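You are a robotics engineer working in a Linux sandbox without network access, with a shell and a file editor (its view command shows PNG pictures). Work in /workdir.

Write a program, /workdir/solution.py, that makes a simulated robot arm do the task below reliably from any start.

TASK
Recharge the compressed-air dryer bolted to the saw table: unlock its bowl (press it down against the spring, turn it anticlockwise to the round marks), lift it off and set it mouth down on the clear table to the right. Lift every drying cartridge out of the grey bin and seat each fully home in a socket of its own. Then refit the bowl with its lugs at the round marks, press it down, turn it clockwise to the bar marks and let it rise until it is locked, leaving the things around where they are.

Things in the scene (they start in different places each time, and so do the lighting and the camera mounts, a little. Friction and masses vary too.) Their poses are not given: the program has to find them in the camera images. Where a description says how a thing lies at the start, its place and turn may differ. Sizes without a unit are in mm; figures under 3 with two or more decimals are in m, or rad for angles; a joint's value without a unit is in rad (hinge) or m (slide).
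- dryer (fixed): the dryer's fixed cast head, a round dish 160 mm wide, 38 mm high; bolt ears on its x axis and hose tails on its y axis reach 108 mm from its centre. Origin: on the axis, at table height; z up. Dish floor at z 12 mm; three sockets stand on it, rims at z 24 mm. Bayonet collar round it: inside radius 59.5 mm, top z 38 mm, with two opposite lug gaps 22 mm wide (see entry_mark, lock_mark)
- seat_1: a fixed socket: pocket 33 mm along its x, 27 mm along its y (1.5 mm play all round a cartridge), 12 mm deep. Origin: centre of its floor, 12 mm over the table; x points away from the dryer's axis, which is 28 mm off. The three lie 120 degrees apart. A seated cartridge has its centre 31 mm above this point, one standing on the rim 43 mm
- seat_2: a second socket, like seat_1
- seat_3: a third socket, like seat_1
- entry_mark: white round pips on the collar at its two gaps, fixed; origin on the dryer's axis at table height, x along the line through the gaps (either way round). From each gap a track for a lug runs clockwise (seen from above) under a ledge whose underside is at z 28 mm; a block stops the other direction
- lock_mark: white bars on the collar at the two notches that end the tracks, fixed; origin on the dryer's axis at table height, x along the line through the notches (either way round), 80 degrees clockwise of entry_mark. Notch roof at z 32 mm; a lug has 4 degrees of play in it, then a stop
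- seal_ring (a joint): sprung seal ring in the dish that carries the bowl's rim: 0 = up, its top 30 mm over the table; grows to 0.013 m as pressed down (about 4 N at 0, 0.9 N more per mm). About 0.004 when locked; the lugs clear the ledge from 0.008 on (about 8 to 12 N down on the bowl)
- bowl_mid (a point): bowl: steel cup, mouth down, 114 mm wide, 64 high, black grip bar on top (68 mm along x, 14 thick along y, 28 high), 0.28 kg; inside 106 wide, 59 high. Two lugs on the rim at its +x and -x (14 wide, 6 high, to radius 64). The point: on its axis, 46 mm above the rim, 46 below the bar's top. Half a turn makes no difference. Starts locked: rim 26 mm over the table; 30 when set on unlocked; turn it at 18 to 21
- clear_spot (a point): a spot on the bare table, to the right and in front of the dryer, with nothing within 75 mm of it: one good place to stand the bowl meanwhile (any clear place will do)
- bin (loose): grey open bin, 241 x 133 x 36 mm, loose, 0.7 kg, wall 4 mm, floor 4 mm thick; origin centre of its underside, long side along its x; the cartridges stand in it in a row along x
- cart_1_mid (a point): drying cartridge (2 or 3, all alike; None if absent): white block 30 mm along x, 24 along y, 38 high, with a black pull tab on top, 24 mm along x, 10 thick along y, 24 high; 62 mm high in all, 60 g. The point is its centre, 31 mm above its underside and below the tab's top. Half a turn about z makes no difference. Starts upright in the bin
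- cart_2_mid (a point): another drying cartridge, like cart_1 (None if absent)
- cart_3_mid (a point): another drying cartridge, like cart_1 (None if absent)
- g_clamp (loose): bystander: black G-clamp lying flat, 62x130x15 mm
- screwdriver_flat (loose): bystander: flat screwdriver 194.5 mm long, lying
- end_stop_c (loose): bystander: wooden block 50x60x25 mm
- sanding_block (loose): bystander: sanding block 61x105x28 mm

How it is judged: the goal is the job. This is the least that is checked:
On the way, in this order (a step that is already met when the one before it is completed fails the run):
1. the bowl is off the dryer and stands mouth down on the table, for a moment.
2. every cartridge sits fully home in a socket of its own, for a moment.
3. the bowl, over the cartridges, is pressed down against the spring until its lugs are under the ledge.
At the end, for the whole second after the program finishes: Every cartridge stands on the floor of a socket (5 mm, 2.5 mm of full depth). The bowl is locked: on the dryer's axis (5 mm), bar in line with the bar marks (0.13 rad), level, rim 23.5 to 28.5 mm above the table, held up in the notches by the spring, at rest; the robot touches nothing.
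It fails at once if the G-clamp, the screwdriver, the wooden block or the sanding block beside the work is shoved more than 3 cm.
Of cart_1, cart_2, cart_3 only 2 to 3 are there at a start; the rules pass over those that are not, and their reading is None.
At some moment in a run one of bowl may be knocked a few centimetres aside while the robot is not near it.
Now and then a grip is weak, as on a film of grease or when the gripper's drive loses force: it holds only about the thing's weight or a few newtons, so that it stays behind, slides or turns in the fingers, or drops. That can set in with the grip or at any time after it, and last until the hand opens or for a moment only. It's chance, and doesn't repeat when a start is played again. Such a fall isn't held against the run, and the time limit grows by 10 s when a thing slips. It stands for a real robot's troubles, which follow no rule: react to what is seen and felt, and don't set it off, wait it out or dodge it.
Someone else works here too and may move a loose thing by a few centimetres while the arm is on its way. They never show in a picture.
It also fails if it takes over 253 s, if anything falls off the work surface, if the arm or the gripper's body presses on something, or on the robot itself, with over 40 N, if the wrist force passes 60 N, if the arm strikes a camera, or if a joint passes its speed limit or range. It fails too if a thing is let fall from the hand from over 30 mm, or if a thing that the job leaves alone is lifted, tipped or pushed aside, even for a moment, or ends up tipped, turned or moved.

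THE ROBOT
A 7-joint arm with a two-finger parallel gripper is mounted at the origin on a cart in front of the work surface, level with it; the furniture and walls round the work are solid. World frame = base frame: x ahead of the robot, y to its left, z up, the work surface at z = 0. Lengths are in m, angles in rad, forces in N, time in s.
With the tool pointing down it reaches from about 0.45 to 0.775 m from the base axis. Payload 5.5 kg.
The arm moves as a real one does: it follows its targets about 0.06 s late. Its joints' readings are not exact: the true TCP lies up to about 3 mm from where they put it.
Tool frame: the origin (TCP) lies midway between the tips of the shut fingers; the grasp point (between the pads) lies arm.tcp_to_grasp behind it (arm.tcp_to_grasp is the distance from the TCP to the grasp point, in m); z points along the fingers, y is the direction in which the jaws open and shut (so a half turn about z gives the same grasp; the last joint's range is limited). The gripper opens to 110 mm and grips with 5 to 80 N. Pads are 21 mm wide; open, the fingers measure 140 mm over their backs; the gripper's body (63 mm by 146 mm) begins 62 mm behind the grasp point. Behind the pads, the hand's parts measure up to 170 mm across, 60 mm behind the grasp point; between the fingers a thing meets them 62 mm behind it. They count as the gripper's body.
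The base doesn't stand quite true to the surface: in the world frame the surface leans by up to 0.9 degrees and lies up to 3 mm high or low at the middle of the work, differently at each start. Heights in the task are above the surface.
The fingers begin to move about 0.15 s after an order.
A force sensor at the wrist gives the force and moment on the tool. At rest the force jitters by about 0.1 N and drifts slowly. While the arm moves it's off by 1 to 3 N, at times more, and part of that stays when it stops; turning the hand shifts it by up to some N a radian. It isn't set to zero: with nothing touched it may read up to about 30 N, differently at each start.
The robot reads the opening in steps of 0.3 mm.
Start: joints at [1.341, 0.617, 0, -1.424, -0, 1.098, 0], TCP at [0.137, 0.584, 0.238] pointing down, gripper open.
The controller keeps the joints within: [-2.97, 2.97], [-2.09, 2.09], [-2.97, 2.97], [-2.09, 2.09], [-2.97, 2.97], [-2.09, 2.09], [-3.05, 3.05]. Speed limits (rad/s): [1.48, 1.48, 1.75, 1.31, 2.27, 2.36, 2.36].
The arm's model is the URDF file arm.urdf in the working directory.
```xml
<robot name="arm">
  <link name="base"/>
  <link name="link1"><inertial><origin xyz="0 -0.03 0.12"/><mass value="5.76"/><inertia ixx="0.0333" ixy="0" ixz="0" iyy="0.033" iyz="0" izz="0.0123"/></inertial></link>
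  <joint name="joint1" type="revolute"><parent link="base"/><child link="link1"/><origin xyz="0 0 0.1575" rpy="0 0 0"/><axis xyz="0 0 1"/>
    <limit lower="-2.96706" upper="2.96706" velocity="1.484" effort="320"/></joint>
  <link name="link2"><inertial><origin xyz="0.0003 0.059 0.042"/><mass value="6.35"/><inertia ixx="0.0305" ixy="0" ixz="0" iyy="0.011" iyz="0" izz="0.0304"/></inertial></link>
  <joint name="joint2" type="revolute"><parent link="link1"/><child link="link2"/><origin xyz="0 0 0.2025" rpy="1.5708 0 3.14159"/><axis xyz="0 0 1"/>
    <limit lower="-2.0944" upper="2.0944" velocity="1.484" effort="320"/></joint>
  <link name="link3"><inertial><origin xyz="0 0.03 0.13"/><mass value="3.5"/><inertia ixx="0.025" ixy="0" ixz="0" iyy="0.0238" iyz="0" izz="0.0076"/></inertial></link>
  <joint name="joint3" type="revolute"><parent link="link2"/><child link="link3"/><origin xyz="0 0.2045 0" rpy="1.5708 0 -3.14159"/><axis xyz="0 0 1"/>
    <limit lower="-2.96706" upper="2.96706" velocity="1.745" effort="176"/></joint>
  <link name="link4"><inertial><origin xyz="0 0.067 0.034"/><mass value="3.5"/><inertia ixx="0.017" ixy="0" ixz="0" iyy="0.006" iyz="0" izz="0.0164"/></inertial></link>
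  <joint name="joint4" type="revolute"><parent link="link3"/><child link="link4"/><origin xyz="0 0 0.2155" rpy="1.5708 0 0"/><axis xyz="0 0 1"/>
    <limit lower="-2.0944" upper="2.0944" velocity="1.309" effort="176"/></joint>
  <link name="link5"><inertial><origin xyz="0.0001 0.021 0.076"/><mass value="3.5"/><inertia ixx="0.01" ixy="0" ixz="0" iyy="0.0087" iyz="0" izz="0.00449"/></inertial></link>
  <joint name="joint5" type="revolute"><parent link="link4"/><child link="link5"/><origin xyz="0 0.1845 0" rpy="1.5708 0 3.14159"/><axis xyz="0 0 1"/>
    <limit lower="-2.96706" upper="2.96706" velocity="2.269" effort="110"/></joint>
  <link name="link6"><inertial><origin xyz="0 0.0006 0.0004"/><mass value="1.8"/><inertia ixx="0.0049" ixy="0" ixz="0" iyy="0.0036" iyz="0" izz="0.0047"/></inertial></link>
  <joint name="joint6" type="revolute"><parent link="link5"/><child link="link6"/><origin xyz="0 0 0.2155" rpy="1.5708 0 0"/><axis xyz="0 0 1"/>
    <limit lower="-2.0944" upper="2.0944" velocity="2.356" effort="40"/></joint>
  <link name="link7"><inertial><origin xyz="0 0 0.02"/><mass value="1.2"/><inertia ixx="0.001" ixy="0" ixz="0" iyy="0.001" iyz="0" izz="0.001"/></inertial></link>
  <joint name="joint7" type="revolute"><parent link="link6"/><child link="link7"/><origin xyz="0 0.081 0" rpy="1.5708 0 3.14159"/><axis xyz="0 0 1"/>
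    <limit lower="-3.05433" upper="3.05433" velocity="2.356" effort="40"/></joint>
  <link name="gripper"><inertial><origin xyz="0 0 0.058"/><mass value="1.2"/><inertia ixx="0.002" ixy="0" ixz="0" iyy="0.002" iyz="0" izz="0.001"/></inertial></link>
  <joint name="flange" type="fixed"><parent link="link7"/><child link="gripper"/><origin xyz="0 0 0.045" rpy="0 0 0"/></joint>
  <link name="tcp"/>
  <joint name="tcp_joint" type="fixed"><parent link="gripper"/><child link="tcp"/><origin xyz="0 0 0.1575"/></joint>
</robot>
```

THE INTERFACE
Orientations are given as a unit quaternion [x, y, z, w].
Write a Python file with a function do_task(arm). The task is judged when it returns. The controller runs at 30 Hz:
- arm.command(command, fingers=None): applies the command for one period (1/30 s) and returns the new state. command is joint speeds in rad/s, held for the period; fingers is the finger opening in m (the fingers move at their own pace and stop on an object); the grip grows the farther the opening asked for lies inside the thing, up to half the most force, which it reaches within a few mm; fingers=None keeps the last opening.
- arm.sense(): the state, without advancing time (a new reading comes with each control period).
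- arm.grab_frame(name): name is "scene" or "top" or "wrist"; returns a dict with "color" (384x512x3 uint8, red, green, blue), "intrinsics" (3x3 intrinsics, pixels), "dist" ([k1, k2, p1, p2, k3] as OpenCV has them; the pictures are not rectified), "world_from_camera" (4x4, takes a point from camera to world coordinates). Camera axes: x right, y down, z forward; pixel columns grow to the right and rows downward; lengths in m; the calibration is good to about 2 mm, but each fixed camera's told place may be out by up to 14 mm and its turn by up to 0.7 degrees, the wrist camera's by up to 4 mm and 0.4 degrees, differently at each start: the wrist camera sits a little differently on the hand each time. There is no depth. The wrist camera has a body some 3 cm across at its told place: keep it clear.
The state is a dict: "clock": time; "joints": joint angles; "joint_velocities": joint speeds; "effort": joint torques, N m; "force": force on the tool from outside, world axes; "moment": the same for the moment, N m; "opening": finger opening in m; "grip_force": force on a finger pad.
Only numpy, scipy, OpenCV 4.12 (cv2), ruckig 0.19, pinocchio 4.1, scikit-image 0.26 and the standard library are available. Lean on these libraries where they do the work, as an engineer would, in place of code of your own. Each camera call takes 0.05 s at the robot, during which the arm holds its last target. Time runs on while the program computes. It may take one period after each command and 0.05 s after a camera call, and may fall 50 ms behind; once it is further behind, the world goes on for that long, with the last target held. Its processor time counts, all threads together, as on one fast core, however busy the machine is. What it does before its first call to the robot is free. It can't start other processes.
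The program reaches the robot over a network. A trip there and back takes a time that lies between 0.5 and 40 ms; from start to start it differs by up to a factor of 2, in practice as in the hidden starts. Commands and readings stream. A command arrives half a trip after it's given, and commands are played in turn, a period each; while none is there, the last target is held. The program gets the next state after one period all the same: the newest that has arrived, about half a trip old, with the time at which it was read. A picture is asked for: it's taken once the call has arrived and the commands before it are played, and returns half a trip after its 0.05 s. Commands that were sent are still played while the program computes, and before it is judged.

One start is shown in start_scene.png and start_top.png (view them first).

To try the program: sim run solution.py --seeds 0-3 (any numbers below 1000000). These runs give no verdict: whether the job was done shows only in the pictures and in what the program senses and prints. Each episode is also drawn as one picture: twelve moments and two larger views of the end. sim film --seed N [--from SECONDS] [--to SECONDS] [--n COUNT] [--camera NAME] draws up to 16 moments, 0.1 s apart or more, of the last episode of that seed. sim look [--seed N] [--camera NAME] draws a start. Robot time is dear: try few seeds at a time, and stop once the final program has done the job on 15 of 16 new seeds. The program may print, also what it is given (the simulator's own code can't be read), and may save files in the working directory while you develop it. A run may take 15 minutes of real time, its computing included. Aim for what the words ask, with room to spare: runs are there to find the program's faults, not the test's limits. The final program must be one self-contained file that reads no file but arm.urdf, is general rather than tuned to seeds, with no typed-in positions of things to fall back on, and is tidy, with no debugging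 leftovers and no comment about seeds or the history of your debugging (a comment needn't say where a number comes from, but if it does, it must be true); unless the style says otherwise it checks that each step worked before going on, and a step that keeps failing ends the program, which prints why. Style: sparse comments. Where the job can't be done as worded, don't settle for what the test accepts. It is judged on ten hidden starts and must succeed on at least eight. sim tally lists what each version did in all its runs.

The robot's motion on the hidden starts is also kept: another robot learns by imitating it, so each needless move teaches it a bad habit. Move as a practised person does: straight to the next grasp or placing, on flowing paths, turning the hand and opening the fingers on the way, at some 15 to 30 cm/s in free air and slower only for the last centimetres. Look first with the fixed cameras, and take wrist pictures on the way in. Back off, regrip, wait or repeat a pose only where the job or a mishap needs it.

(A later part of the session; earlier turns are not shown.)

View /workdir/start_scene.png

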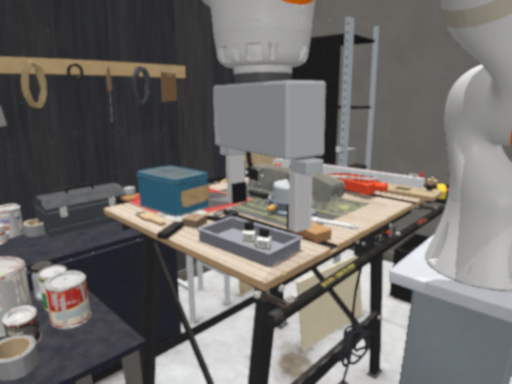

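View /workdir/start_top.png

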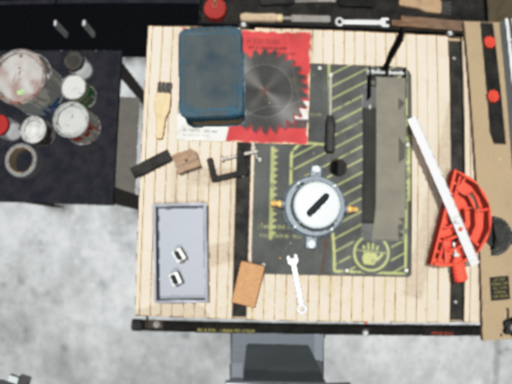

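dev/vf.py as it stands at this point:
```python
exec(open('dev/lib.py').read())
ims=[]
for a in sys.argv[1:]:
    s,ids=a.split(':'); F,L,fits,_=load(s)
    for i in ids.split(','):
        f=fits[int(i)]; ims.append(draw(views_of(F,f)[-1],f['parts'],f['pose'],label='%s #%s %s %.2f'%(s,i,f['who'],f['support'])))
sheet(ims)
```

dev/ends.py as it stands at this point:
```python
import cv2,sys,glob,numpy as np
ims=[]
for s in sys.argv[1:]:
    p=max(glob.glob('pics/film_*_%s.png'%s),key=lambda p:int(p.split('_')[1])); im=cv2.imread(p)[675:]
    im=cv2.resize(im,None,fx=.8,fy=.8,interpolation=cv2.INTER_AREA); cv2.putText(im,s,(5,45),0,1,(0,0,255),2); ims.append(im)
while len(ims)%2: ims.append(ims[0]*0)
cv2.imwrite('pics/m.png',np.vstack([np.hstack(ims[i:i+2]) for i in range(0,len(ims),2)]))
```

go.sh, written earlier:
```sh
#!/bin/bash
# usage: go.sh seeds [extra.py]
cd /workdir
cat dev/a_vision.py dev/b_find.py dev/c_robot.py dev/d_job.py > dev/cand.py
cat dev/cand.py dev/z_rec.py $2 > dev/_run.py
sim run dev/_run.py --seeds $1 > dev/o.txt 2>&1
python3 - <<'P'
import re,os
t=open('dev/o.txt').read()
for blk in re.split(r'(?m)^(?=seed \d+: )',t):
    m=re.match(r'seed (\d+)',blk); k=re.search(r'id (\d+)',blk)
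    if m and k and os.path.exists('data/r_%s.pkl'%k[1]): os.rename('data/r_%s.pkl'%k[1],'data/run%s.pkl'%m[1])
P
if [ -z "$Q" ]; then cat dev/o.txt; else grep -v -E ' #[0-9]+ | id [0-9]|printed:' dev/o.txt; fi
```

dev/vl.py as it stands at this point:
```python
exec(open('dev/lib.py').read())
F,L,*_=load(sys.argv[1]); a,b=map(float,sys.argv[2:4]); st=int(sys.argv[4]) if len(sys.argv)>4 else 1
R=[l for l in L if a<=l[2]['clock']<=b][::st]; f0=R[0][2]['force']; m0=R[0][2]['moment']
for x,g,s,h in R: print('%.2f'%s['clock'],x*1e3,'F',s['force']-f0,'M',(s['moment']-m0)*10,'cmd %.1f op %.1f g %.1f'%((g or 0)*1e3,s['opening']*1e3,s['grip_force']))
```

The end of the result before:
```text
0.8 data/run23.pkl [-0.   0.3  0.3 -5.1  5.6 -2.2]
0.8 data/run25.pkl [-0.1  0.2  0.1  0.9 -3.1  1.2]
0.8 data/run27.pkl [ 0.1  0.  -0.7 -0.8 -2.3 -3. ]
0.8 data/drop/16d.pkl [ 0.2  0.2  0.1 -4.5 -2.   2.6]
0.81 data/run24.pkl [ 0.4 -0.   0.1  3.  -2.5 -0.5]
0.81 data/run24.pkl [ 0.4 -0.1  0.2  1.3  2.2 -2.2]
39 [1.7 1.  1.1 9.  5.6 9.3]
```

```bash
cd /workdir; dev/go.sh 35 | grep -v fit_stray | cut -c1-150; python3 dev/vf.py 35:$(grep -E 'seat_cartridge|measure_hold' dev/o.txt | sed 's/.*#\([0-9]*\).*/\1/' | paste -sd,)
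```

View /workdir/pics/m.png

```text
seed 35: ran (47.39 s, 0.06 s of it while the program computed)
  peaks (forces smoothed over 0.04 s; joint_speed as a share of its limit): {'wrist_N': 15.05, 'joint_speed': 0.63}
  printed:
    id 1799221926539966397
      0.2 +0.07 #0 calibrate f[1] s=0.99 d [-0.9  1.  -3.2  2.8  4.5 -0.2] -> [-0.9 -1.  -3.2  2.8  4.5 -0.2]
      3.3 +0.07 #1 locate f[2] s=0.83 d [-0.9 -0.3 -0.3  2.5 -2.  -1.6] -> [ 604.7  -26.8   25.7 2901.6    2.3    1.1]
      3.4 +0.03 #2 measure_dryer f[2] s=1.00 d [  0.4   0.6  -0.  -16.7   0.7  -5.5] -> [604.7 -26.1  -0.3 441.5   5.4  -3.6]
      8.9 +0.03 #3 measure_hold f[3] s=0.91 d [-0.2  0.1  0.3 -0.1  0.8  3.5] -> [ 408.4 -248.3   93.5 1138.7    2.2   -1.4]
     13.3 +0.03 #4 locate f[5] s=0.79 d [ 0.2 -0.4  0.3 64.4 -2.6  0.7] -> [ 462.7  266.7    5.  2762.3    7.4   -5.3]
     13.3 +0.03 #5 locate f[5] s=0.77 d [  0.2  -0.2   0.5 315.6  -1.4  -1.3] -> [ 462.7  266.6    5.3 2763.5    7.3   -3.5]
     13.4 +0.03 #6 locate f[5] s=0.78 d [   0.    -0.3    0.5 -178.2   -0.5    1.8] -> [ 462.7  266.5    5.2 2769.7    5.5   -5.4]
     16.4 +0.00 #7 measure_hold f[6] s=0.81 d [-0.1 -0.1  0.5 -0.2 -0.4 -4.9] -> [ 625.6  -39.4   93.7 -604.     2.    -8. ]
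     17.0 +0.03 #8 measure_dryer f[7] s=0.81 d [-0.3  0.1  0.   2.2  1.1 -1.9] -> [604.4 -26.1  -0.3 440.7   7.2  -4.8]
     19.4 +0.00 #9 seat_cartridge f[8] s=0.76 d [ 0.2  0.1 -0.2 -7.9 -1.9 -0.8] -> [ 627.6  -42.1   11.5 -614.4    5.1   -4.4]
     21.6 +0.03 #10 locate f[10] s=0.95 d [ 0.1 -0.1  0.4 14.1  0.1  0.6] -> [  522.9   305.6     5.6 -2610.5     5.6    -4.2]
     24.6 +0.00 #11 measure_hold f[11] s=0.92 d [-0.2  0.1  0.3  0.   0.8 -5.9] -> [578.  -35.7  93.4 440.9  10.1 -10.2]
     25.2 +0.03 #12 measure_dryer f[12] s=0.88 d [-0.2  0.   0.1  1.4 -0.3 -0.7] -> [604.2 -26.2  -0.2 442.    7.2  -5.5]
     27.5 +0.00 #13 seat_cartridge f[13] s=0.86 d [ 0.  -0.   0.1 -1.2 -3.6  1.2] -> [578.8 -38.3  11.6 440.9   3.4  -6. ]
     29.6 +0.03 #14 locate f[15] s=0.88 d [-0.4  0.   0.6 14.2 -0.2  1.4] -> [  583.5   317.3     6.  -2362.5     6.5    -4.4]
     32.6 +0.03 #15 measure_hold f[16] s=0.87 d [ -0.4   0.2  -0.2   0.1   0.9 -11. ] -> [ 605.6    2.9   93.3 1482.3   17.9   -6. ]
     33.2 +0.03 #16 measure_dryer f[17] s=0.85 d [0.2 0.  0.  3.4 1.1 0.5] -> [604.3 -26.1  -0.2 442.5   8.   -4.6]
     35.5 +0.03 #17 seat_cartridge f[18] s=0.82 d [ 0.2 -0.1 -0.1 -1.1 -1.1 -2.4] -> [ 606.6    1.9   11.9 1488.6   10.3   -5.9]
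     37.5 +0.07 #18 locate f[20] s=0.91 d [ 1.2 -0.2  1.2 12.1  2.2  0.8] -> [ 407.5 -249.6   -1.  1138.4    5.6   -1.2]
     40.5 +0.03 #19 measure_hold f[21] s=0.91 d [-0.1  0.  -0.6  0.7  0.2  4.7] -> [ 602.3  -28.6   94.7 1141.9    3.9   -3. ]
     41.1 +0.03 #20 measure_dryer f[22] s=0.97 d [ 0.2 -0.4 -0.  -3.1 -0.4  0.6] -> [604.6 -26.4  -0.2 442.4   7.4  -4.3]
     46.0 +0.03 #21 locate f[23] s=0.84 d [-1.2  0.3  0.1 10.3  0.4 -3.3] -> [ 605.   -26.8   25.9 2890.5    7.9   -1. ]
    Done: 3 cartridges seated and the bowl locked.
    end 46.0 weak: []
seed 35 drawn, picture: /workdir/pics/film_84_35.png
1 run
```

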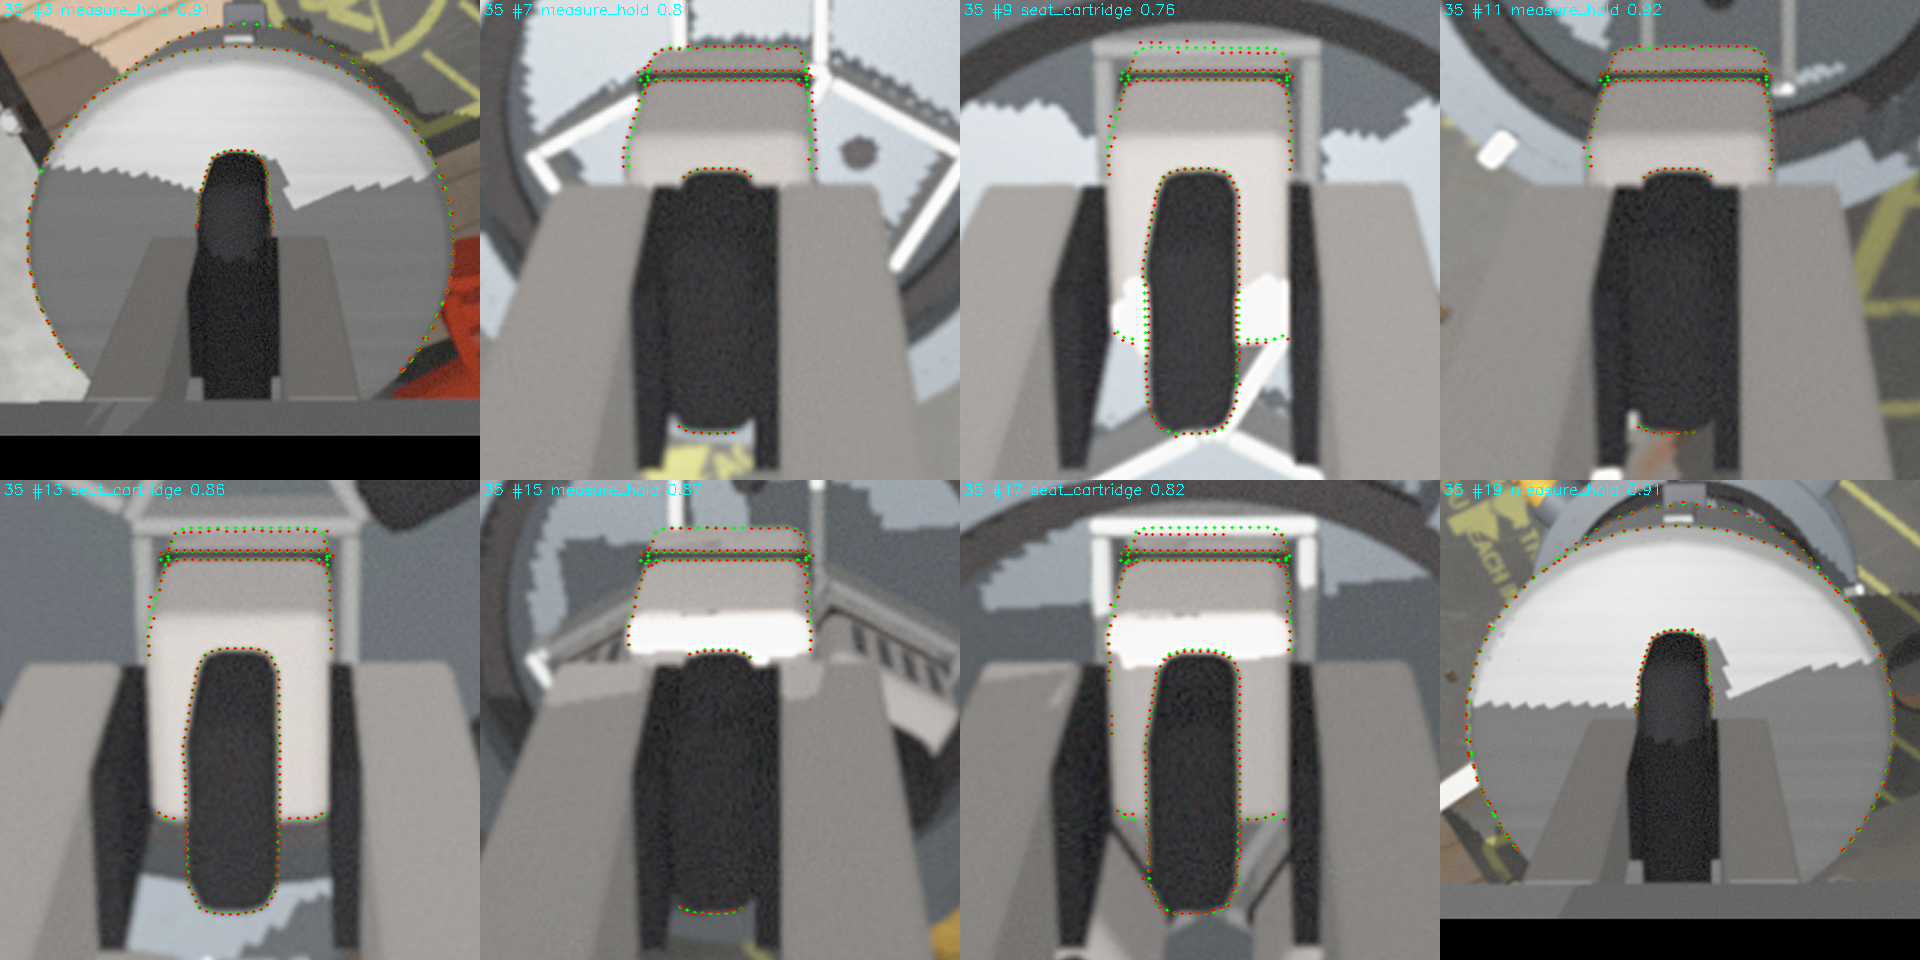

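```bash
cd /workdir; sim run solution.py --seeds 36-39 2>&1 | tee data/val3.txt; sim run solution.py --seeds 40-43 2>&1 | tee data/val4.txt; python3 dev/ends.py 36 37 38 39 40 41 42 43
```

View /workdir/pics/m.png

```text
seed 36: ran (38.62 s, 0.14 s of it while the program computed)
  peaks (forces smoothed over 0.04 s; joint_speed as a share of its limit): {'wrist_N': 23.77, 'joint_speed': 0.72}
  printed:
    Done: 2 cartridges seated and the bowl locked.
seed 37: ran (48.55 s, 0.07 s of it while the program computed)
  peaks (forces smoothed over 0.04 s; joint_speed as a share of its limit): {'wrist_N': 21.31, 'joint_speed': 0.74}
  printed:
    Done: 3 cartridges seated and the bowl locked.
seed 38: ran (47.66 s)
  peaks (forces smoothed over 0.04 s; joint_speed as a share of its limit): {'wrist_N': 15.7, 'joint_speed': 0.65}
  printed:
    Done: 3 cartridges seated and the bowl locked.
seed 39: ran (48.77 s)
  peaks (forces smoothed over 0.04 s; joint_speed as a share of its limit): {'wrist_N': 24.97, 'joint_speed': 0.7}
  printed:
    38.6 s, bowl: it slipped out of the fingers
    Done: 3 cartridges seated and the bowl locked.
seed 36 drawn, picture: /workdir/pics/film_88_36.png
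seed 37 drawn, picture: /workdir/pics/film_88_37.png
seed 38 drawn, picture: /workdir/pics/film_88_38.png
seed 39 drawn, picture: /workdir/pics/film_88_39.png
4 run
seed 40: ran (50.5 s)
  peaks (forces smoothed over 0.04 s; joint_speed as a share of its limit): {'wrist_N': 30.2, 'joint_speed': 0.73}; upsets: ['bowl knocked at 30.7 s']
  printed:
    7.3 s, bowl: it turned in the fingers
    Done: 3 cartridges seated and the bowl locked.
seed 41: ran (46.78 s)
  peaks (forces smoothed over 0.04 s; joint_speed as a share of its limit): {'wrist_N': 17.5, 'joint_speed': 0.77}
  printed:
    Done: 3 cartridges seated and the bowl locked.
seed 42: ran (30.7 s)
  peaks (forces smoothed over 0.04 s; joint_speed as a share of its limit): {'wrist_N': 13.11, 'joint_speed': 0.55}; upsets: ['bowl knocked at 16.6 s']
  printed:
    Stopped: the next pose is out of the arm's reach.
seed 43: ran (100.84 s, 1.38 s of it while the program computed)
  peaks (forces smoothed over 0.04 s; joint_speed as a share of its limit): {'wrist_N': 27.17, 'joint_speed': 0.55}; upsets: ['bowl knocked at 39.5 s']
  printed:
    19.9 s, cartridge: it does not go in
    33.1 s, cartridge: it does not go in
    46.5 s, cartridge: it does not go in
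    59.8 s, cartridge: it does not go in
    73.0 s, cartridge: it does not go in
    86.2 s, cartridge: it does not go in
    99.5 s, cartridge: it does not go in
    Stopped: 7 tries with the cartridge went wrong.
seed 40 drawn, picture: /workdir/pics/film_92_40.png
seed 41 drawn, picture: /workdir/pics/film_92_41.png
seed 42 drawn, picture: /workdir/pics/film_92_42.png
seed 43 drawn, picture: /workdir/pics/film_92_43.png
4 run
```

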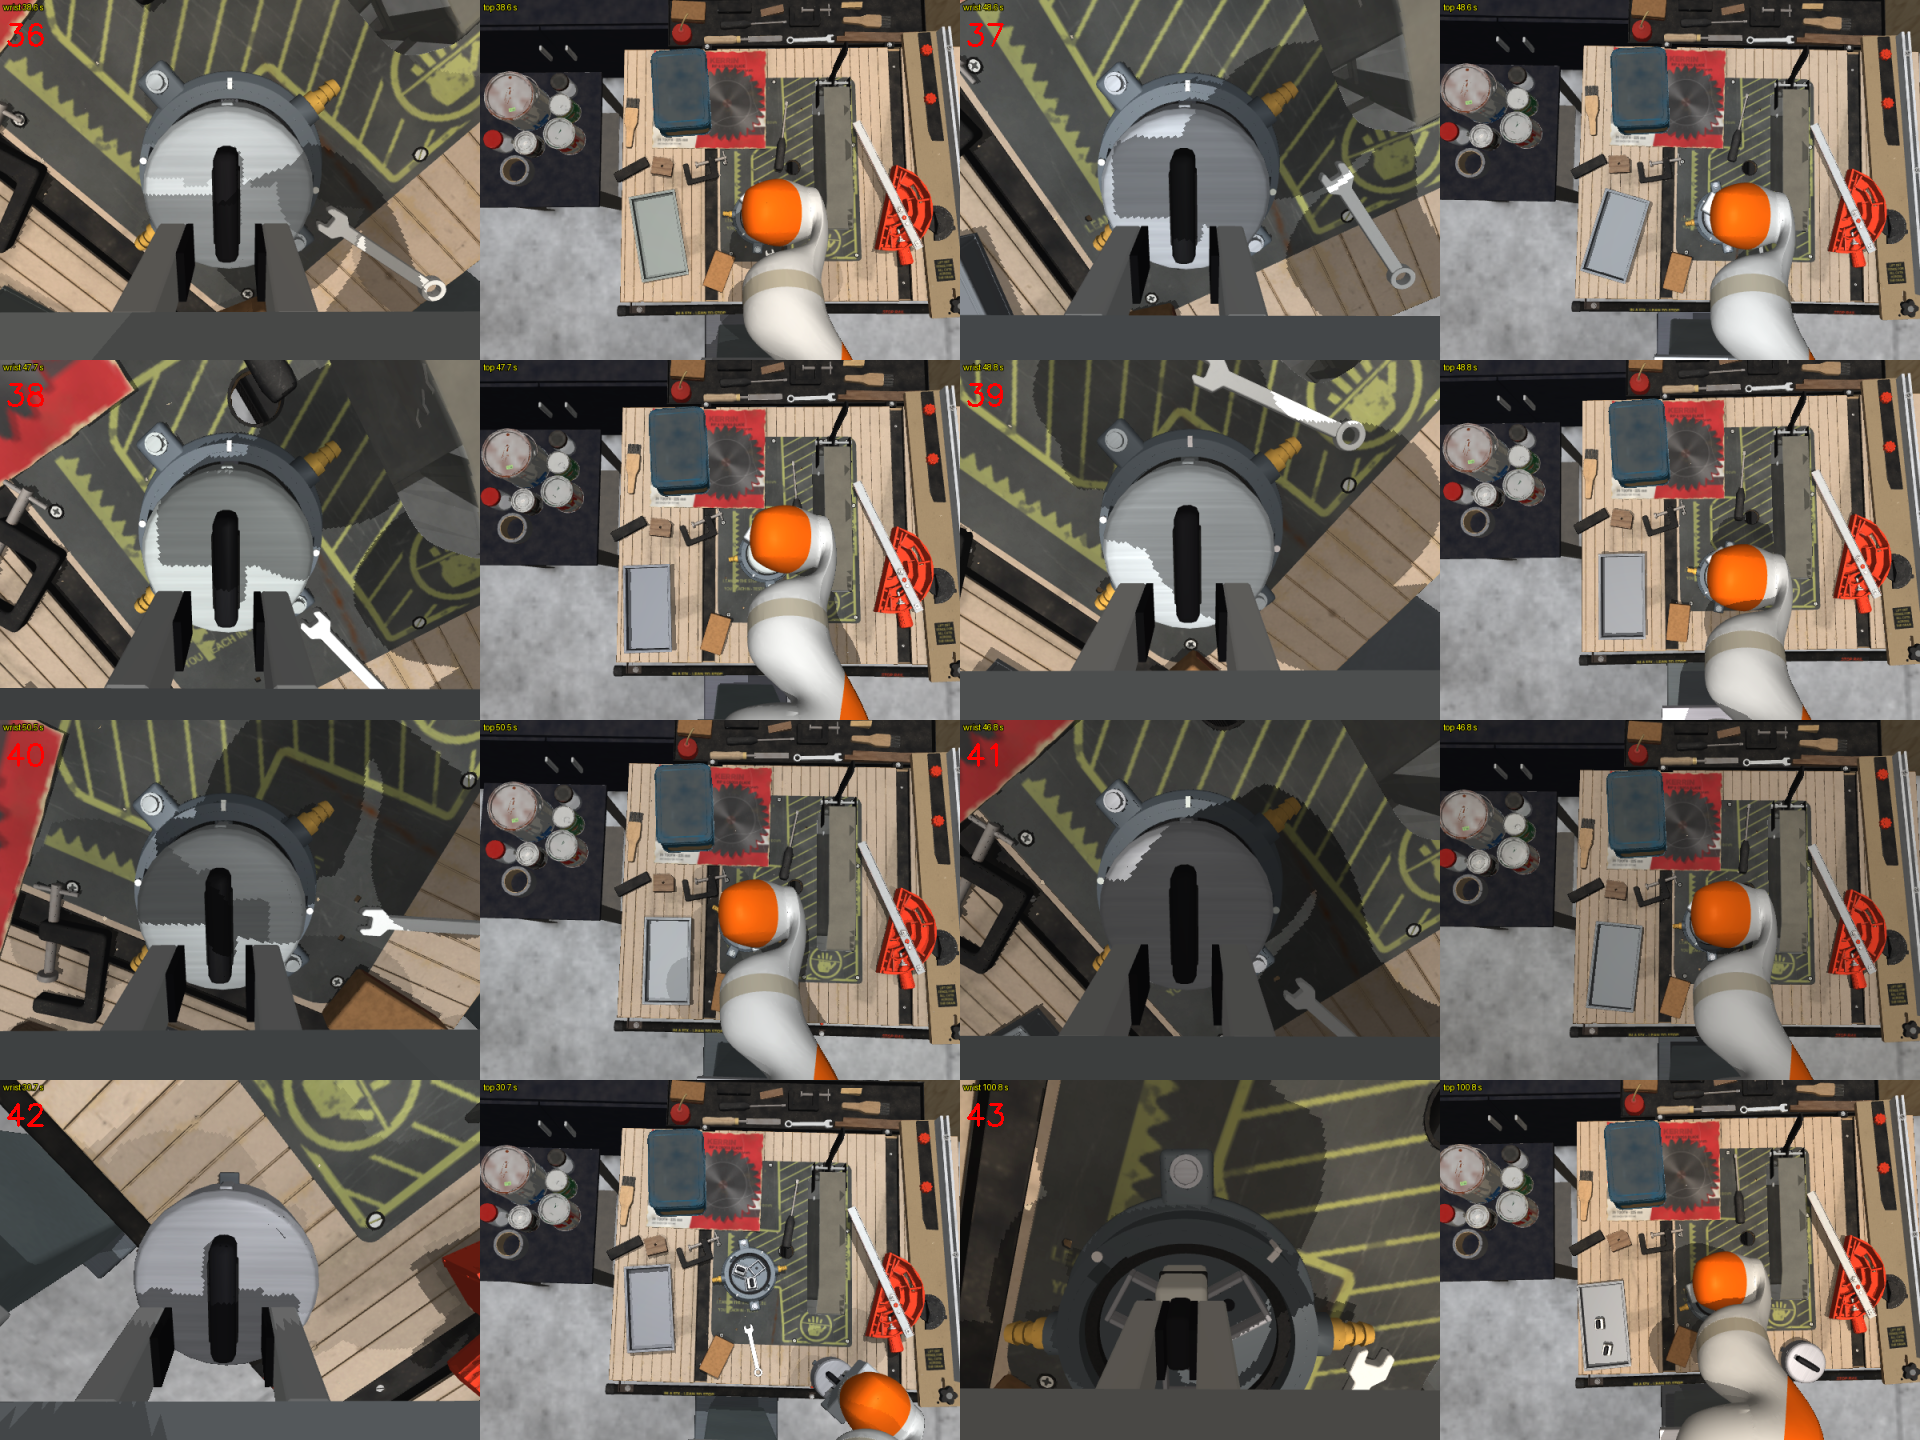

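```bash
cd /workdir; cat > dev/x_stop.py <<'E'
TRIES=1
E
dev/go.sh 42-43 dev/x_stop.py | grep -v fit_stray | cut -c1-150; cp data/run42.pkl data/probe/r42.pkl;  cp data/run43.pkl data/probe/r43.pkl; cat > dev/t11.py <<'E'
exec(open('dev/lib.py').read())
import glob
ims=[]
rim = np.vstack([box(np.arange(-18, 19, 3), (-15, 15), (12,)), box((-18, 18), np.arange(-12, 13, 3), (12,))])
for s in [43,42,35,27,26,25,24,23,22,21,20,19,18,17,16,15,14,13,12,11,10,9,8,7,6,5,3,2,1,0]:
    F,L,fits,info=load(s); i=[i for i,f in enumerate(F) if f['name']=='top'][1]; top=View(F[i],info['shift']@F[i]['world_from_camera']); D=fits[2]['pose']
    sc=[sum(top.colours(apply(D@pose(yaw=a)@T,rim)).mean() for T in SOCKETS)/3 for a in (0,np.pi)]
    im=top.plan(D@pose(z=.024),.06,.06,.0005).colour[...,::-1].copy(); cv2.putText(im,'%d %.0f %.0f'%(s,*sc),(3,15),0,.55,(0,0,255),2); ims.append(im)
sheet(ims,8)
E
python3 dev/t11.py
```

View /workdir/pics/m.png

```text
seed 42: ran (31.97 s)
  peaks (forces smoothed over 0.04 s; joint_speed as a share of its limit): {'wrist_N': 14.3, 'joint_speed': 0.55}; upsets: ['bowl knocked at 16.6 s']
  printed:
    id 1799222316315779065
      0.2 +0.03 #0 calibrate f[1] s=0.98 d [-0.8 -0.6 -0.4  3.8 -0.7 -2.1] -> [ 1.2  1.4 -0.4  3.8 -0.7 -2.1]
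      3.3 +0.07 #1 locate f[2] s=0.88 d [-1.8 -0.   1.4  8.9 -5.1  0.1] -> [ 625.5   -5.1   27.4 2640.9    4.4   -2.5]
      3.4 +0.03 #2 measure_dryer f[2] s=1.00 d [ 0.5  0.5  0.2 -8.3  0.7 -8.3] -> [626.   -4.4   1.6 189.    6.7 -10.6]
      8.9 +0.03 #3 measure_hold f[3] s=0.89 d [-0.3  0.   0.4 -0.7  0.8  6.2] -> [ 408.9 -236.4   93.5  885.7    2.2   -6. ]
     13.4 +0.07 #4 locate f[5] s=0.84 d [ 3.4  0.4 -0.2 40.7 -1.4  1.3] -> [  582.9   301.1     6.9 -2671.4     8.5   -11.2]
     16.3 +0.03 #5 measure_hold f[6] s=0.85 d [-0.3 -0.   0.8 -0.4 -0.7 -6.9] -> [597.2  -7.2  95.6 191.2   7.  -17.8]
     17.0 +0.03 #6 measure_dryer f[7] s=0.80 d [-0.8  0.1  0.1 -1.7 -0.2 -1.4] -> [625.2  -4.4   1.6 190.4   6.8 -12. ]
     19.2 +0.00 #7 seat_cartridge f[8] s=0.84 d [ 0.1  0.  -0.  -0.  -1.2 -3.8] -> [597.6  -9.7  13.2 190.3   6.3 -16. ]
     21.2 +0.03 #8 locate f[10] s=0.84 d [ 3.2  0.3  0.5 85.  -0.9  1.2] -> [  514.1   289.8     6.9 -2695.5     7.9   -11.4]
     24.2 +0.03 #9 measure_hold f[11] s=0.90 d [-0.3 -0.1 -1.9 -0.4 -0.9 -0.5] -> [ 631.6   24.2  101.  1225.8    6.7  -13. ]
     24.2 +0.03 #10 measure_hold f[11] s=0.90 d [-0.3 -0.   0.5 -0.4 -0.8 -1. ] -> [ 631.6   24.2  100.9 1225.8    7.1  -13.2]
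     24.3 +0.03 #11 measure_hold f[11] s=0.89 d [  3.3  -0.    3.1  -0.4  -0.8 -70.9] -> [ 631.6   24.2  100.9 1225.8    7.1  -13.1]
     25.3 +0.03 #12 measure_dryer f[12] s=0.86 d [-0.1  0.3  0.  -4.6  2.4  1.2] -> [625.1  -4.1   1.6 191.8   8.9 -10.4]
     28.1 +0.03 #13 seat_cartridge f[13] s=0.80 d [ 0.1  0.2  0.1 -0.5 -0.9 -0.3] -> [ 633.9   22.4   14.1 1238.5    8.9  -11.3]
     30.4 +0.03 #14 locate f[15] s=0.93 d [ 2.8 -0.   2.7 -7.1 -7.  -3.1] -> [ 339.4 -241.6   -0.3  856.2    4.5  -17.9]
    Stopped: the next pose is out of the arm's reach.
    end 30.6 weak: ['22.3-27.8 med 11']
seed 43: ran (21.07 s)
  peaks (forces smoothed over 0.04 s; joint_speed as a share of its limit): {'wrist_N': 18.07, 'joint_speed': 0.55}
  printed:
    id 1799222316320460792
      0.2 +0.07 #0 calibrate f[1] s=0.97 d [ 0.4 -0.2  0.  -2.3 -2.1 -0.3] -> [ 4.4 -0.2  0.  -2.3 -2.1 -0.3]
      3.1 +0.07 #1 locate f[2] s=0.83 d [-2.8  0.   1.4 -2.9  2.5  1.4] -> [ 530.7   -9.3   27.4 2766.9   -2.9   -0.4]
      3.1 +0.03 #2 measure_dryer f[2] s=0.93 d [ 0.5 -0.1  0.6  7.1 -3.3 -3.7] -> [531.2  -9.4   1.9 330.5  -4.8  -5. ]
      8.7 +0.00 #3 measure_hold f[3] s=0.90 d [-0.4  0.   0.5  0.   0.7 -8. ] -> [ 409.2 -255.8   97.9 1027.9    2.1   -8.5]
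     13.5 +0.03 #4 locate f[5] s=0.85 d [ 0.6  0.2 -0.7 19.8  0.5  1.6] -> [  525.9   319.4     3.6 -2369.2    -4.     -6.5]
     16.4 +0.00 #5 measure_hold f[6] s=0.90 d [ -0.5  -0.1   0.9  -0.   -0.4 -11.6] -> [556.5   3.2  96.4 335.2  -1.7 -16.5]
     17.0 +0.03 #6 measure_dryer f[7] s=0.84 d [-0.7  1.3 -0.  -3.3 -1.8 -0.2] -> [530.1  -8.4   1.9 333.2  -6.4  -5.7]
    19.8 s, cartridge: it does not go in
    Stopped: 1 tries with the cartridge went wrong.
    end 19.8 weak: []
seed 42 drawn, picture: /workdir/pics/film_94_42.png
seed 43 drawn, picture: /workdir/pics/film_94_43.png
2 run
```

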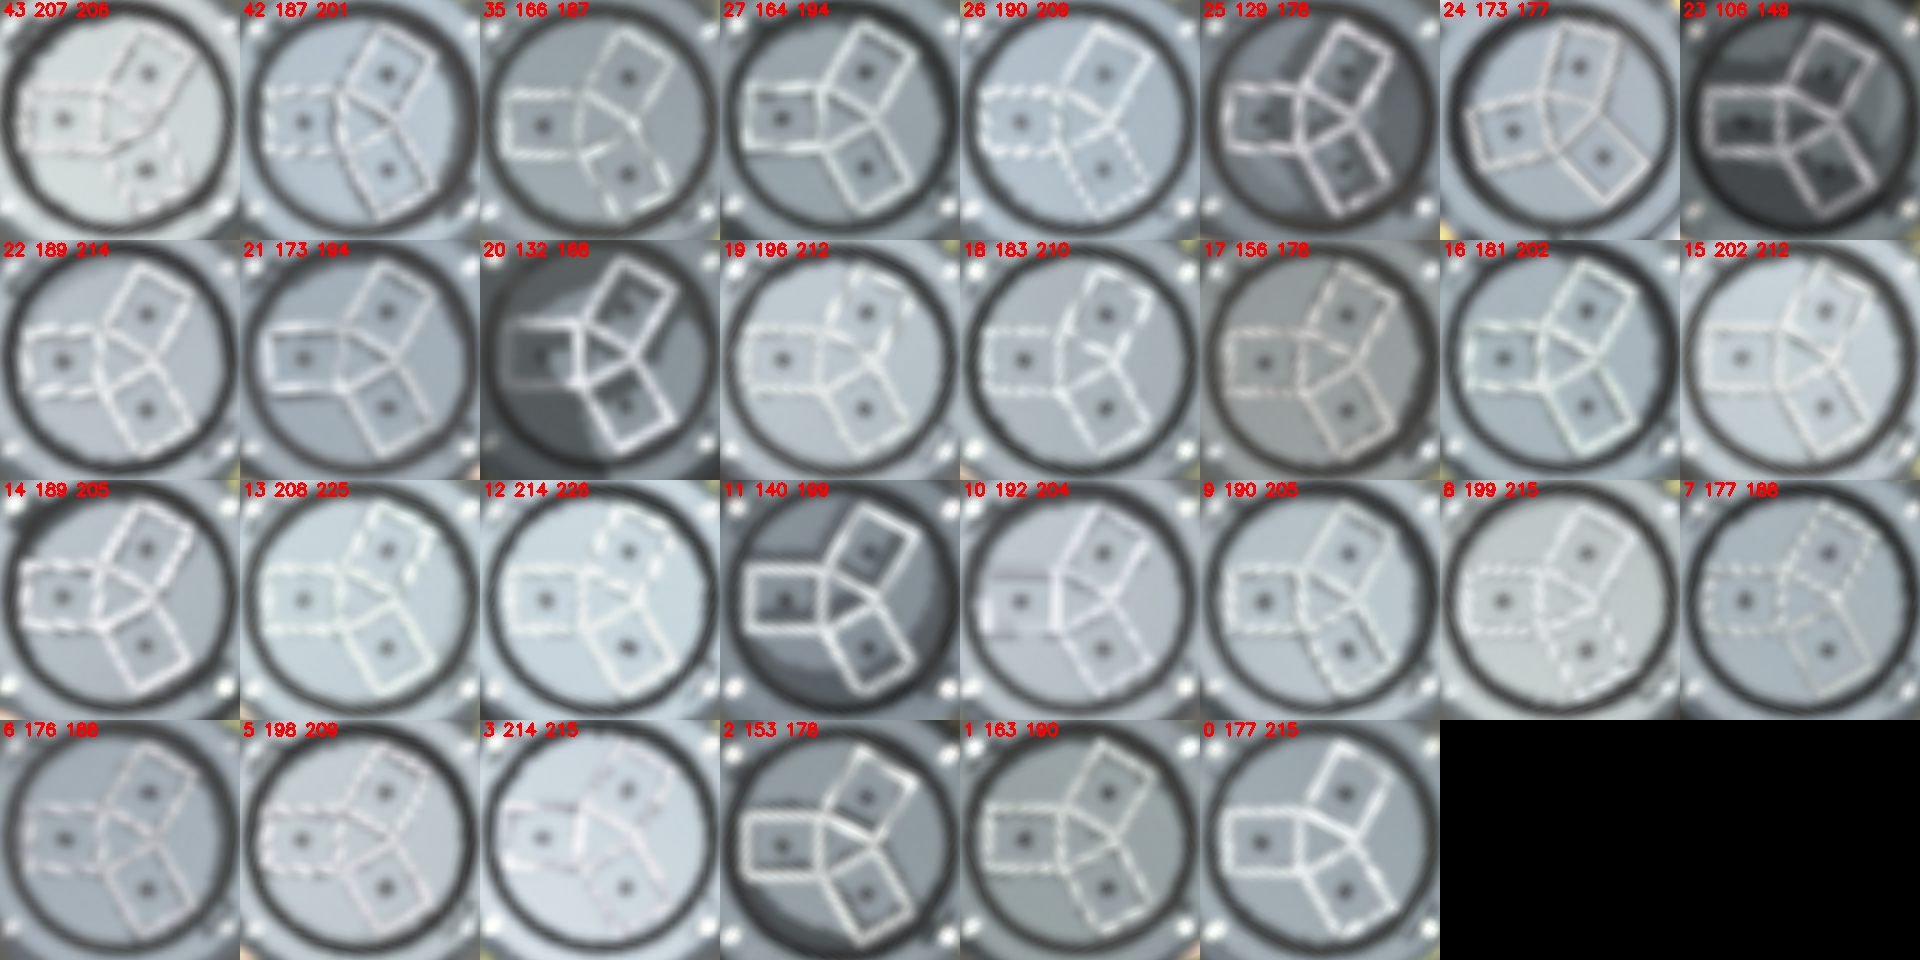

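```bash
cd /workdir && cat dev/b_find.py && cat dev/t11.py && cat dev/t3.py && cat dev/ed.py
```

```bash
cd /workdir && cat dev/c_robot.py
```

```bash
cd /workdir && cat dev/d_job.py
```

```bash
cd /workdir && cat dev/a_vision.py; cat dev/lib.py; cat dev/go.sh
```

```text


def find_grips(view, thing, near, radius):
    """Rough poses of things at the height of near, from the dark, oblong patches of their grips."""
    step = max(thing.width / 8, 0.8 * np.linalg.norm(view.camera[:3, 3] - near[:3, 3]) / view.K[0, 0])
    middle = (thing.shoulder + thing.top) / 2 + 0.003
    plan = view.plan(near @ pose(z=middle), radius + thing.length, radius + thing.length, step)
    grey = cv2.cvtColor(plan.colour, cv2.COLOR_RGB2GRAY)
    size = int(2.2 * thing.width / step) | 1
    around = cv2.morphologyEx(grey, cv2.MORPH_CLOSE, np.ones((size, size)))
    guesses = []
    for darkness in (0.42, 0.6):
        mask = (grey < cv2.multiply(around, darkness)) & (around > 60) & plan.seen
        for contour in cv2.findContours(mask.astype(np.uint8), cv2.RETR_LIST, cv2.CHAIN_APPROX_NONE)[0]:
            centre, sides, _ = cv2.minAreaRect(contour)
            short, long = (min(sides) + 1) * step, (max(sides) + 1) * step
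            if 0.6 * thing.length < long < 1.25 * thing.length + 0.012 and 0.4 < short / thing.width < 2.4:
                axis = np.linalg.eigh(np.cov(plan.to_world(contour[:, 0])[:, :2].T))[1][:, 1]
                grip = pose(*plan.to_world(np.array(centre)), np.arctan2(axis[1], axis[0]), *numbers(near)[4:])
                guesses.append(grip @ pose(z=-middle))
    return distinct([T for T in guesses if apart(T, near) < radius], thing.width / 2)


def distinct(poses, distance):
    kept = []
    for T in poses:
        if not kept or np.linalg.norm(np.array(kept)[:, :2, 3] - T[:2, 3], axis=1).min() > distance:
            kept.append(T)
    return kept


def bowl_from_above(view, near, radius):
    guesses = find_grips(view, BOWL, near, radius)
    scores = [likeness(view, BOWL.shape[:2], T, 2) for T in guesses]
    return guesses[np.argmax(scores)] if scores and max(scores) > 0.55 else None


def cartridges_from_above(view, near, radius, dryer):
    """Black tabs with white all round them and the bin's grey floor beyond."""
    tab = box((-7, 0, 7), (0,), (54,))
    shoulders = np.vstack([box((-10, -3, 3, 10), (9.5 * s,), (38,)) for s in (1, -1)]
                          + [box((14.5 * s,), (-8, -4, 4, 8), (38,)) for s in (1, -1)])
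    surround = disc(30, 4)
    scored = []
    for T in find_grips(view, CARTRIDGE, near, radius):
        if not 0.42 < np.linalg.norm(T[:2, 3]) < 0.775 or apart(T, dryer) < 0.115:
            continue
        black = view.colours(apply(T, tab)).mean()
        white = view.colours(apply(T, shoulders)).min(axis=1).reshape(4, 4).mean(axis=1)
        floor = view.colours(apply(T, surround))
        grey = np.mean(np.ptp(floor, axis=1) < 0.16 * floor.max(axis=1))
        if grey > 0.85 and white.min() > 1.3 * black and white.mean() > 1.7 * black and white.max() > 110:
            scored.append((white.max() * white.mean() / black, T))
    found = distinct([T for _, T in sorted(scored, key=lambda pair: -pair[0])], 0.04)
    return [T for T in found if apart(T, found[0]) < 0.2][:3]


def find_sockets(view, dryer):
    """The sockets in the dryer's frame. One points along its x axis; the light rims tell which way."""
    rim = np.vstack([box(np.arange(-18, 19, 3), (-15, 15), (12,)), box((-18, 18), np.arange(-12, 13, 3), (12,))])
    layouts = SOCKETS, [pose(yaw=np.pi) @ socket for socket in SOCKETS]
    return max(layouts, key=lambda layout: sum(view.colours(apply(dryer @ T, rim)).mean() for T in layout))


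def bin_from_above(view, near):
    """The bin, as a grey rectangle on the wood."""
    step, size = 0.003, 101
    plan = view.plan(near @ pose(z=0.03), 0.24, 0.24, step)
    r, _, b = cv2.split(plan.colour.astype(np.float32) + 1)
    grey = ((r < 1.1 * b) & (b > 50)).astype(np.float32)
    matches = []
    for yaw in np.radians(np.arange(0, 180, 2)):
        template = np.zeros((size, size), np.float32)
        for grow, value in ((0.024, -3), (0, 1)):
            corners = cv2.boxPoints(((size // 2,) * 2, np.add((0.241, 0.133), grow) / step, np.degrees(yaw)))
            cv2.fillConvexPoly(template, np.rint(corners).astype(np.int32), value)
        _, score, _, corner = cv2.minMaxLoc(cv2.matchTemplate(grey, template, cv2.TM_CCORR))
        matches.append((score, yaw, corner))
    _, yaw, corner = max(matches)
    return pose(*plan.to_world(np.add(corner, size // 2))) @ pose(0, 0, -0.034, yaw_of(near) + yaw, *numbers(near)[4:])


def stray_guesses(view, thing, near, radius, pace):
    """Likely poses of a thing that has fallen anyhow, by matching drawings of it to the picture."""
    def detail(image):
        return cv2.GaussianBlur(image, None, 0.8) - cv2.GaussianBlur(image, None, 3)

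    size, step = 57, thing.top / 42 * (1.7 if thing is BOWL else 1)
    plane = near @ pose(z=thing.shoulder * 0.7)
    plan = view.plan(plane, radius + size * step / 2, radius + size * step / 2, step)
    image = detail(np.log(plan.colour.min(axis=2).astype(np.float32) + 15))
    image *= cv2.erode(plan.seen.astype(np.uint8), np.ones((5, 5)))
    image = np.tanh(image / 0.15)
    eye = apply(inv(plane), view.camera[:3, 3])
    attitudes = [pose(yaw=yaw) for yaw in np.arange(12) * np.pi / 12]
    for lean in thing.leans:
        headings = np.linspace(0, 2 * np.pi, 8 if lean < 0.6 else 24, endpoint=False)
        spins = np.linspace(0, np.pi, 12 if lean < 0.6 else 4, endpoint=False)
        attitudes += [pose(yaw=heading) @ pose(yaw=spin, tilt_y=lean) for heading in headings for spin in spins]

    matches = []
    for T in (attitude @ pose(z=-thing.top / 2) for attitude in attitudes):
        pace()
        drawing = np.zeros((4 * size, 4 * size), np.float32)
        markings = [(part, -0.5) for part in thing.shape if part.face and T[:3, :3] @ part.face @ eye > 0.3 * eye[2]]
        for part, shade in [(thing.shape[1], 0.7), *markings, (thing.shape[0], -0.9)]:
            points = apply(T, part.points)
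            flat = eye[:2] + (points - eye)[:, :2] * eye[2] / (eye[2] - points[:, 2:])
            cv2.fillConvexPoly(drawing, cv2.convexHull(np.rint(4 * flat / step + 2 * size).astype(np.int32)), shade)
        drawing = np.tanh(detail(cv2.resize(drawing, (size, size), interpolation=cv2.INTER_AREA)) / 0.15)
        scores = cv2.matchTemplate(image, drawing / np.linalg.norm(drawing), cv2.TM_CCORR)
        for _ in range(2):
            _, score, _, corner = cv2.minMaxLoc(scores)
            centre = plan.to_world(np.add(corner, size // 2))
            matches.append((score, pose(*centre - plane[:3, 3]) @ plane @ T))
            cv2.circle(scores, corner, 12, 0, -1)
    standing = [T for z in (0.002, 0.013, 0.026) for T in find_grips(view, thing, near @ pose(z=z), radius)]
    return standing + [T for _, T in sorted(matches, key=lambda match: -match[0])[:40]]


def clear_places(view, dryer):
    """Places on bare wood or mat with room for the bowl, and the best to the dryer's right and front."""
    step = 0.0025
    plan = view.plan(pose(*dryer[:3, 3]) @ pose(-0.1, -0.2), 0.25, 0.3, step)
    r, g, b = cv2.split(plan.colour.astype(np.float32))
    bright = r + g + b + 1
    red, yellow = (r - g) / bright, (g - b) / bright
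    warm = (red > 0.012) & (red < 0.07) & (yellow > 0.02) & (bright > np.percentile(bright, 60))
    wood_bright, wood_red = np.median(bright[warm]), np.median(red[warm])
    wood = (yellow > 0.018) & (red < 0.075) & ((bright > 0.88 * wood_bright) | (red > 0.85 * wood_red))
    mat = (bright > 0.25 * wood_bright) & (bright < 0.58 * wood_bright) & (abs(red) < 0.03)
    lettering = (yellow > 0.055) & (red < 0.02)
    taken = cv2.morphologyEx((~(wood | mat | lettering)).astype(np.uint8), cv2.MORPH_OPEN, np.ones((3, 3)))
    _, labels, stats, _ = cv2.connectedComponentsWithStats(taken)
    free = (labels == 0) | (stats[labels, cv2.CC_STAT_AREA] * step ** 2 < 4e-4)  # specks are sunk screws
    room = cv2.distanceTransform(np.pad(free.astype(np.uint8), 1), cv2.DIST_L2, 5)[1:-1, 1:-1] * step
    rows, columns = np.nonzero(room > 0.066)
    places = plan.to_world(np.c_[columns, rows])[:, :2]
    distance = np.linalg.norm(places - dryer[:2, 3], axis=1)
    fit_for_use = (places < dryer[:2, 3]).all(axis=1) & (distance > 0.2) & (np.linalg.norm(places, axis=1) > 0.475)
    if not fit_for_use.any():
        raise Failure("there is no clear place for the bowl")
    return places, places[np.argmax(np.where(fit_for_use, room[rows, columns] - 0.05 * distance, -1))]
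exec(open('dev/lib.py').read())
import glob
ims=[]
rim = np.vstack([box(np.arange(-18, 19, 3), (-15, 15), (12,)), box((-18, 18), np.arange(-12, 13, 3), (12,))])
for s in [43,42,35,27,26,25,24,23,22,21,20,19,18,17,16,15,14,13,12,11,10,9,8,7,6,5,3,2,1,0]:
    F,L,fits,info=load(s); i=[i for i,f in enumerate(F) if f['name']=='top'][1]; top=View(F[i],info['shift']@F[i]['world_from_camera']); D=fits[2]['pose']
    sc=[sum(top.colours(apply(D@pose(yaw=a)@T,rim)).mean() for T in SOCKETS)/3 for a in (0,np.pi)]
    im=top.plan(D@pose(z=.024),.06,.06,.0005).colour[...,::-1].copy(); cv2.putText(im,'%d %.0f %.0f'%(s,*sc),(3,15),0,.55,(0,0,255),2); ims.append(im)
sheet(ims,8)
exec(open('dev/lib.py').read())
true=[2,3,3,3,3,2,2,3,2,3,2,3,3,2,3,2,2,2,2,3,2,3,3,2]
for s in range(24):
    st,F=pickle.load(open('data/s%02d.pkl'%s,'rb')); top=View(F['top'],F['top']['world_from_camera'])
    b=bowl_from_above(top,pose(.6,0,LOCKED),.3); c=cartridges_from_above(top,pose(.6,0,.004),.45,b); P,sp=clear_places(top,b@pose(z=-LOCKED))
    print(s,len(c)==true[s],numbers(b)[:4]*1e3,sp*1e3,len(P))
def rep(name,*pairs):
    p='/workdir/dev/%s.py'%name; s=open(p).read()
    for a,b in zip(pairs[::2],pairs[1::2]):
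        assert s.count(a)==1,(s.count(a),a); s=s.replace(a,b)
    open(p,'w').write(s)
```

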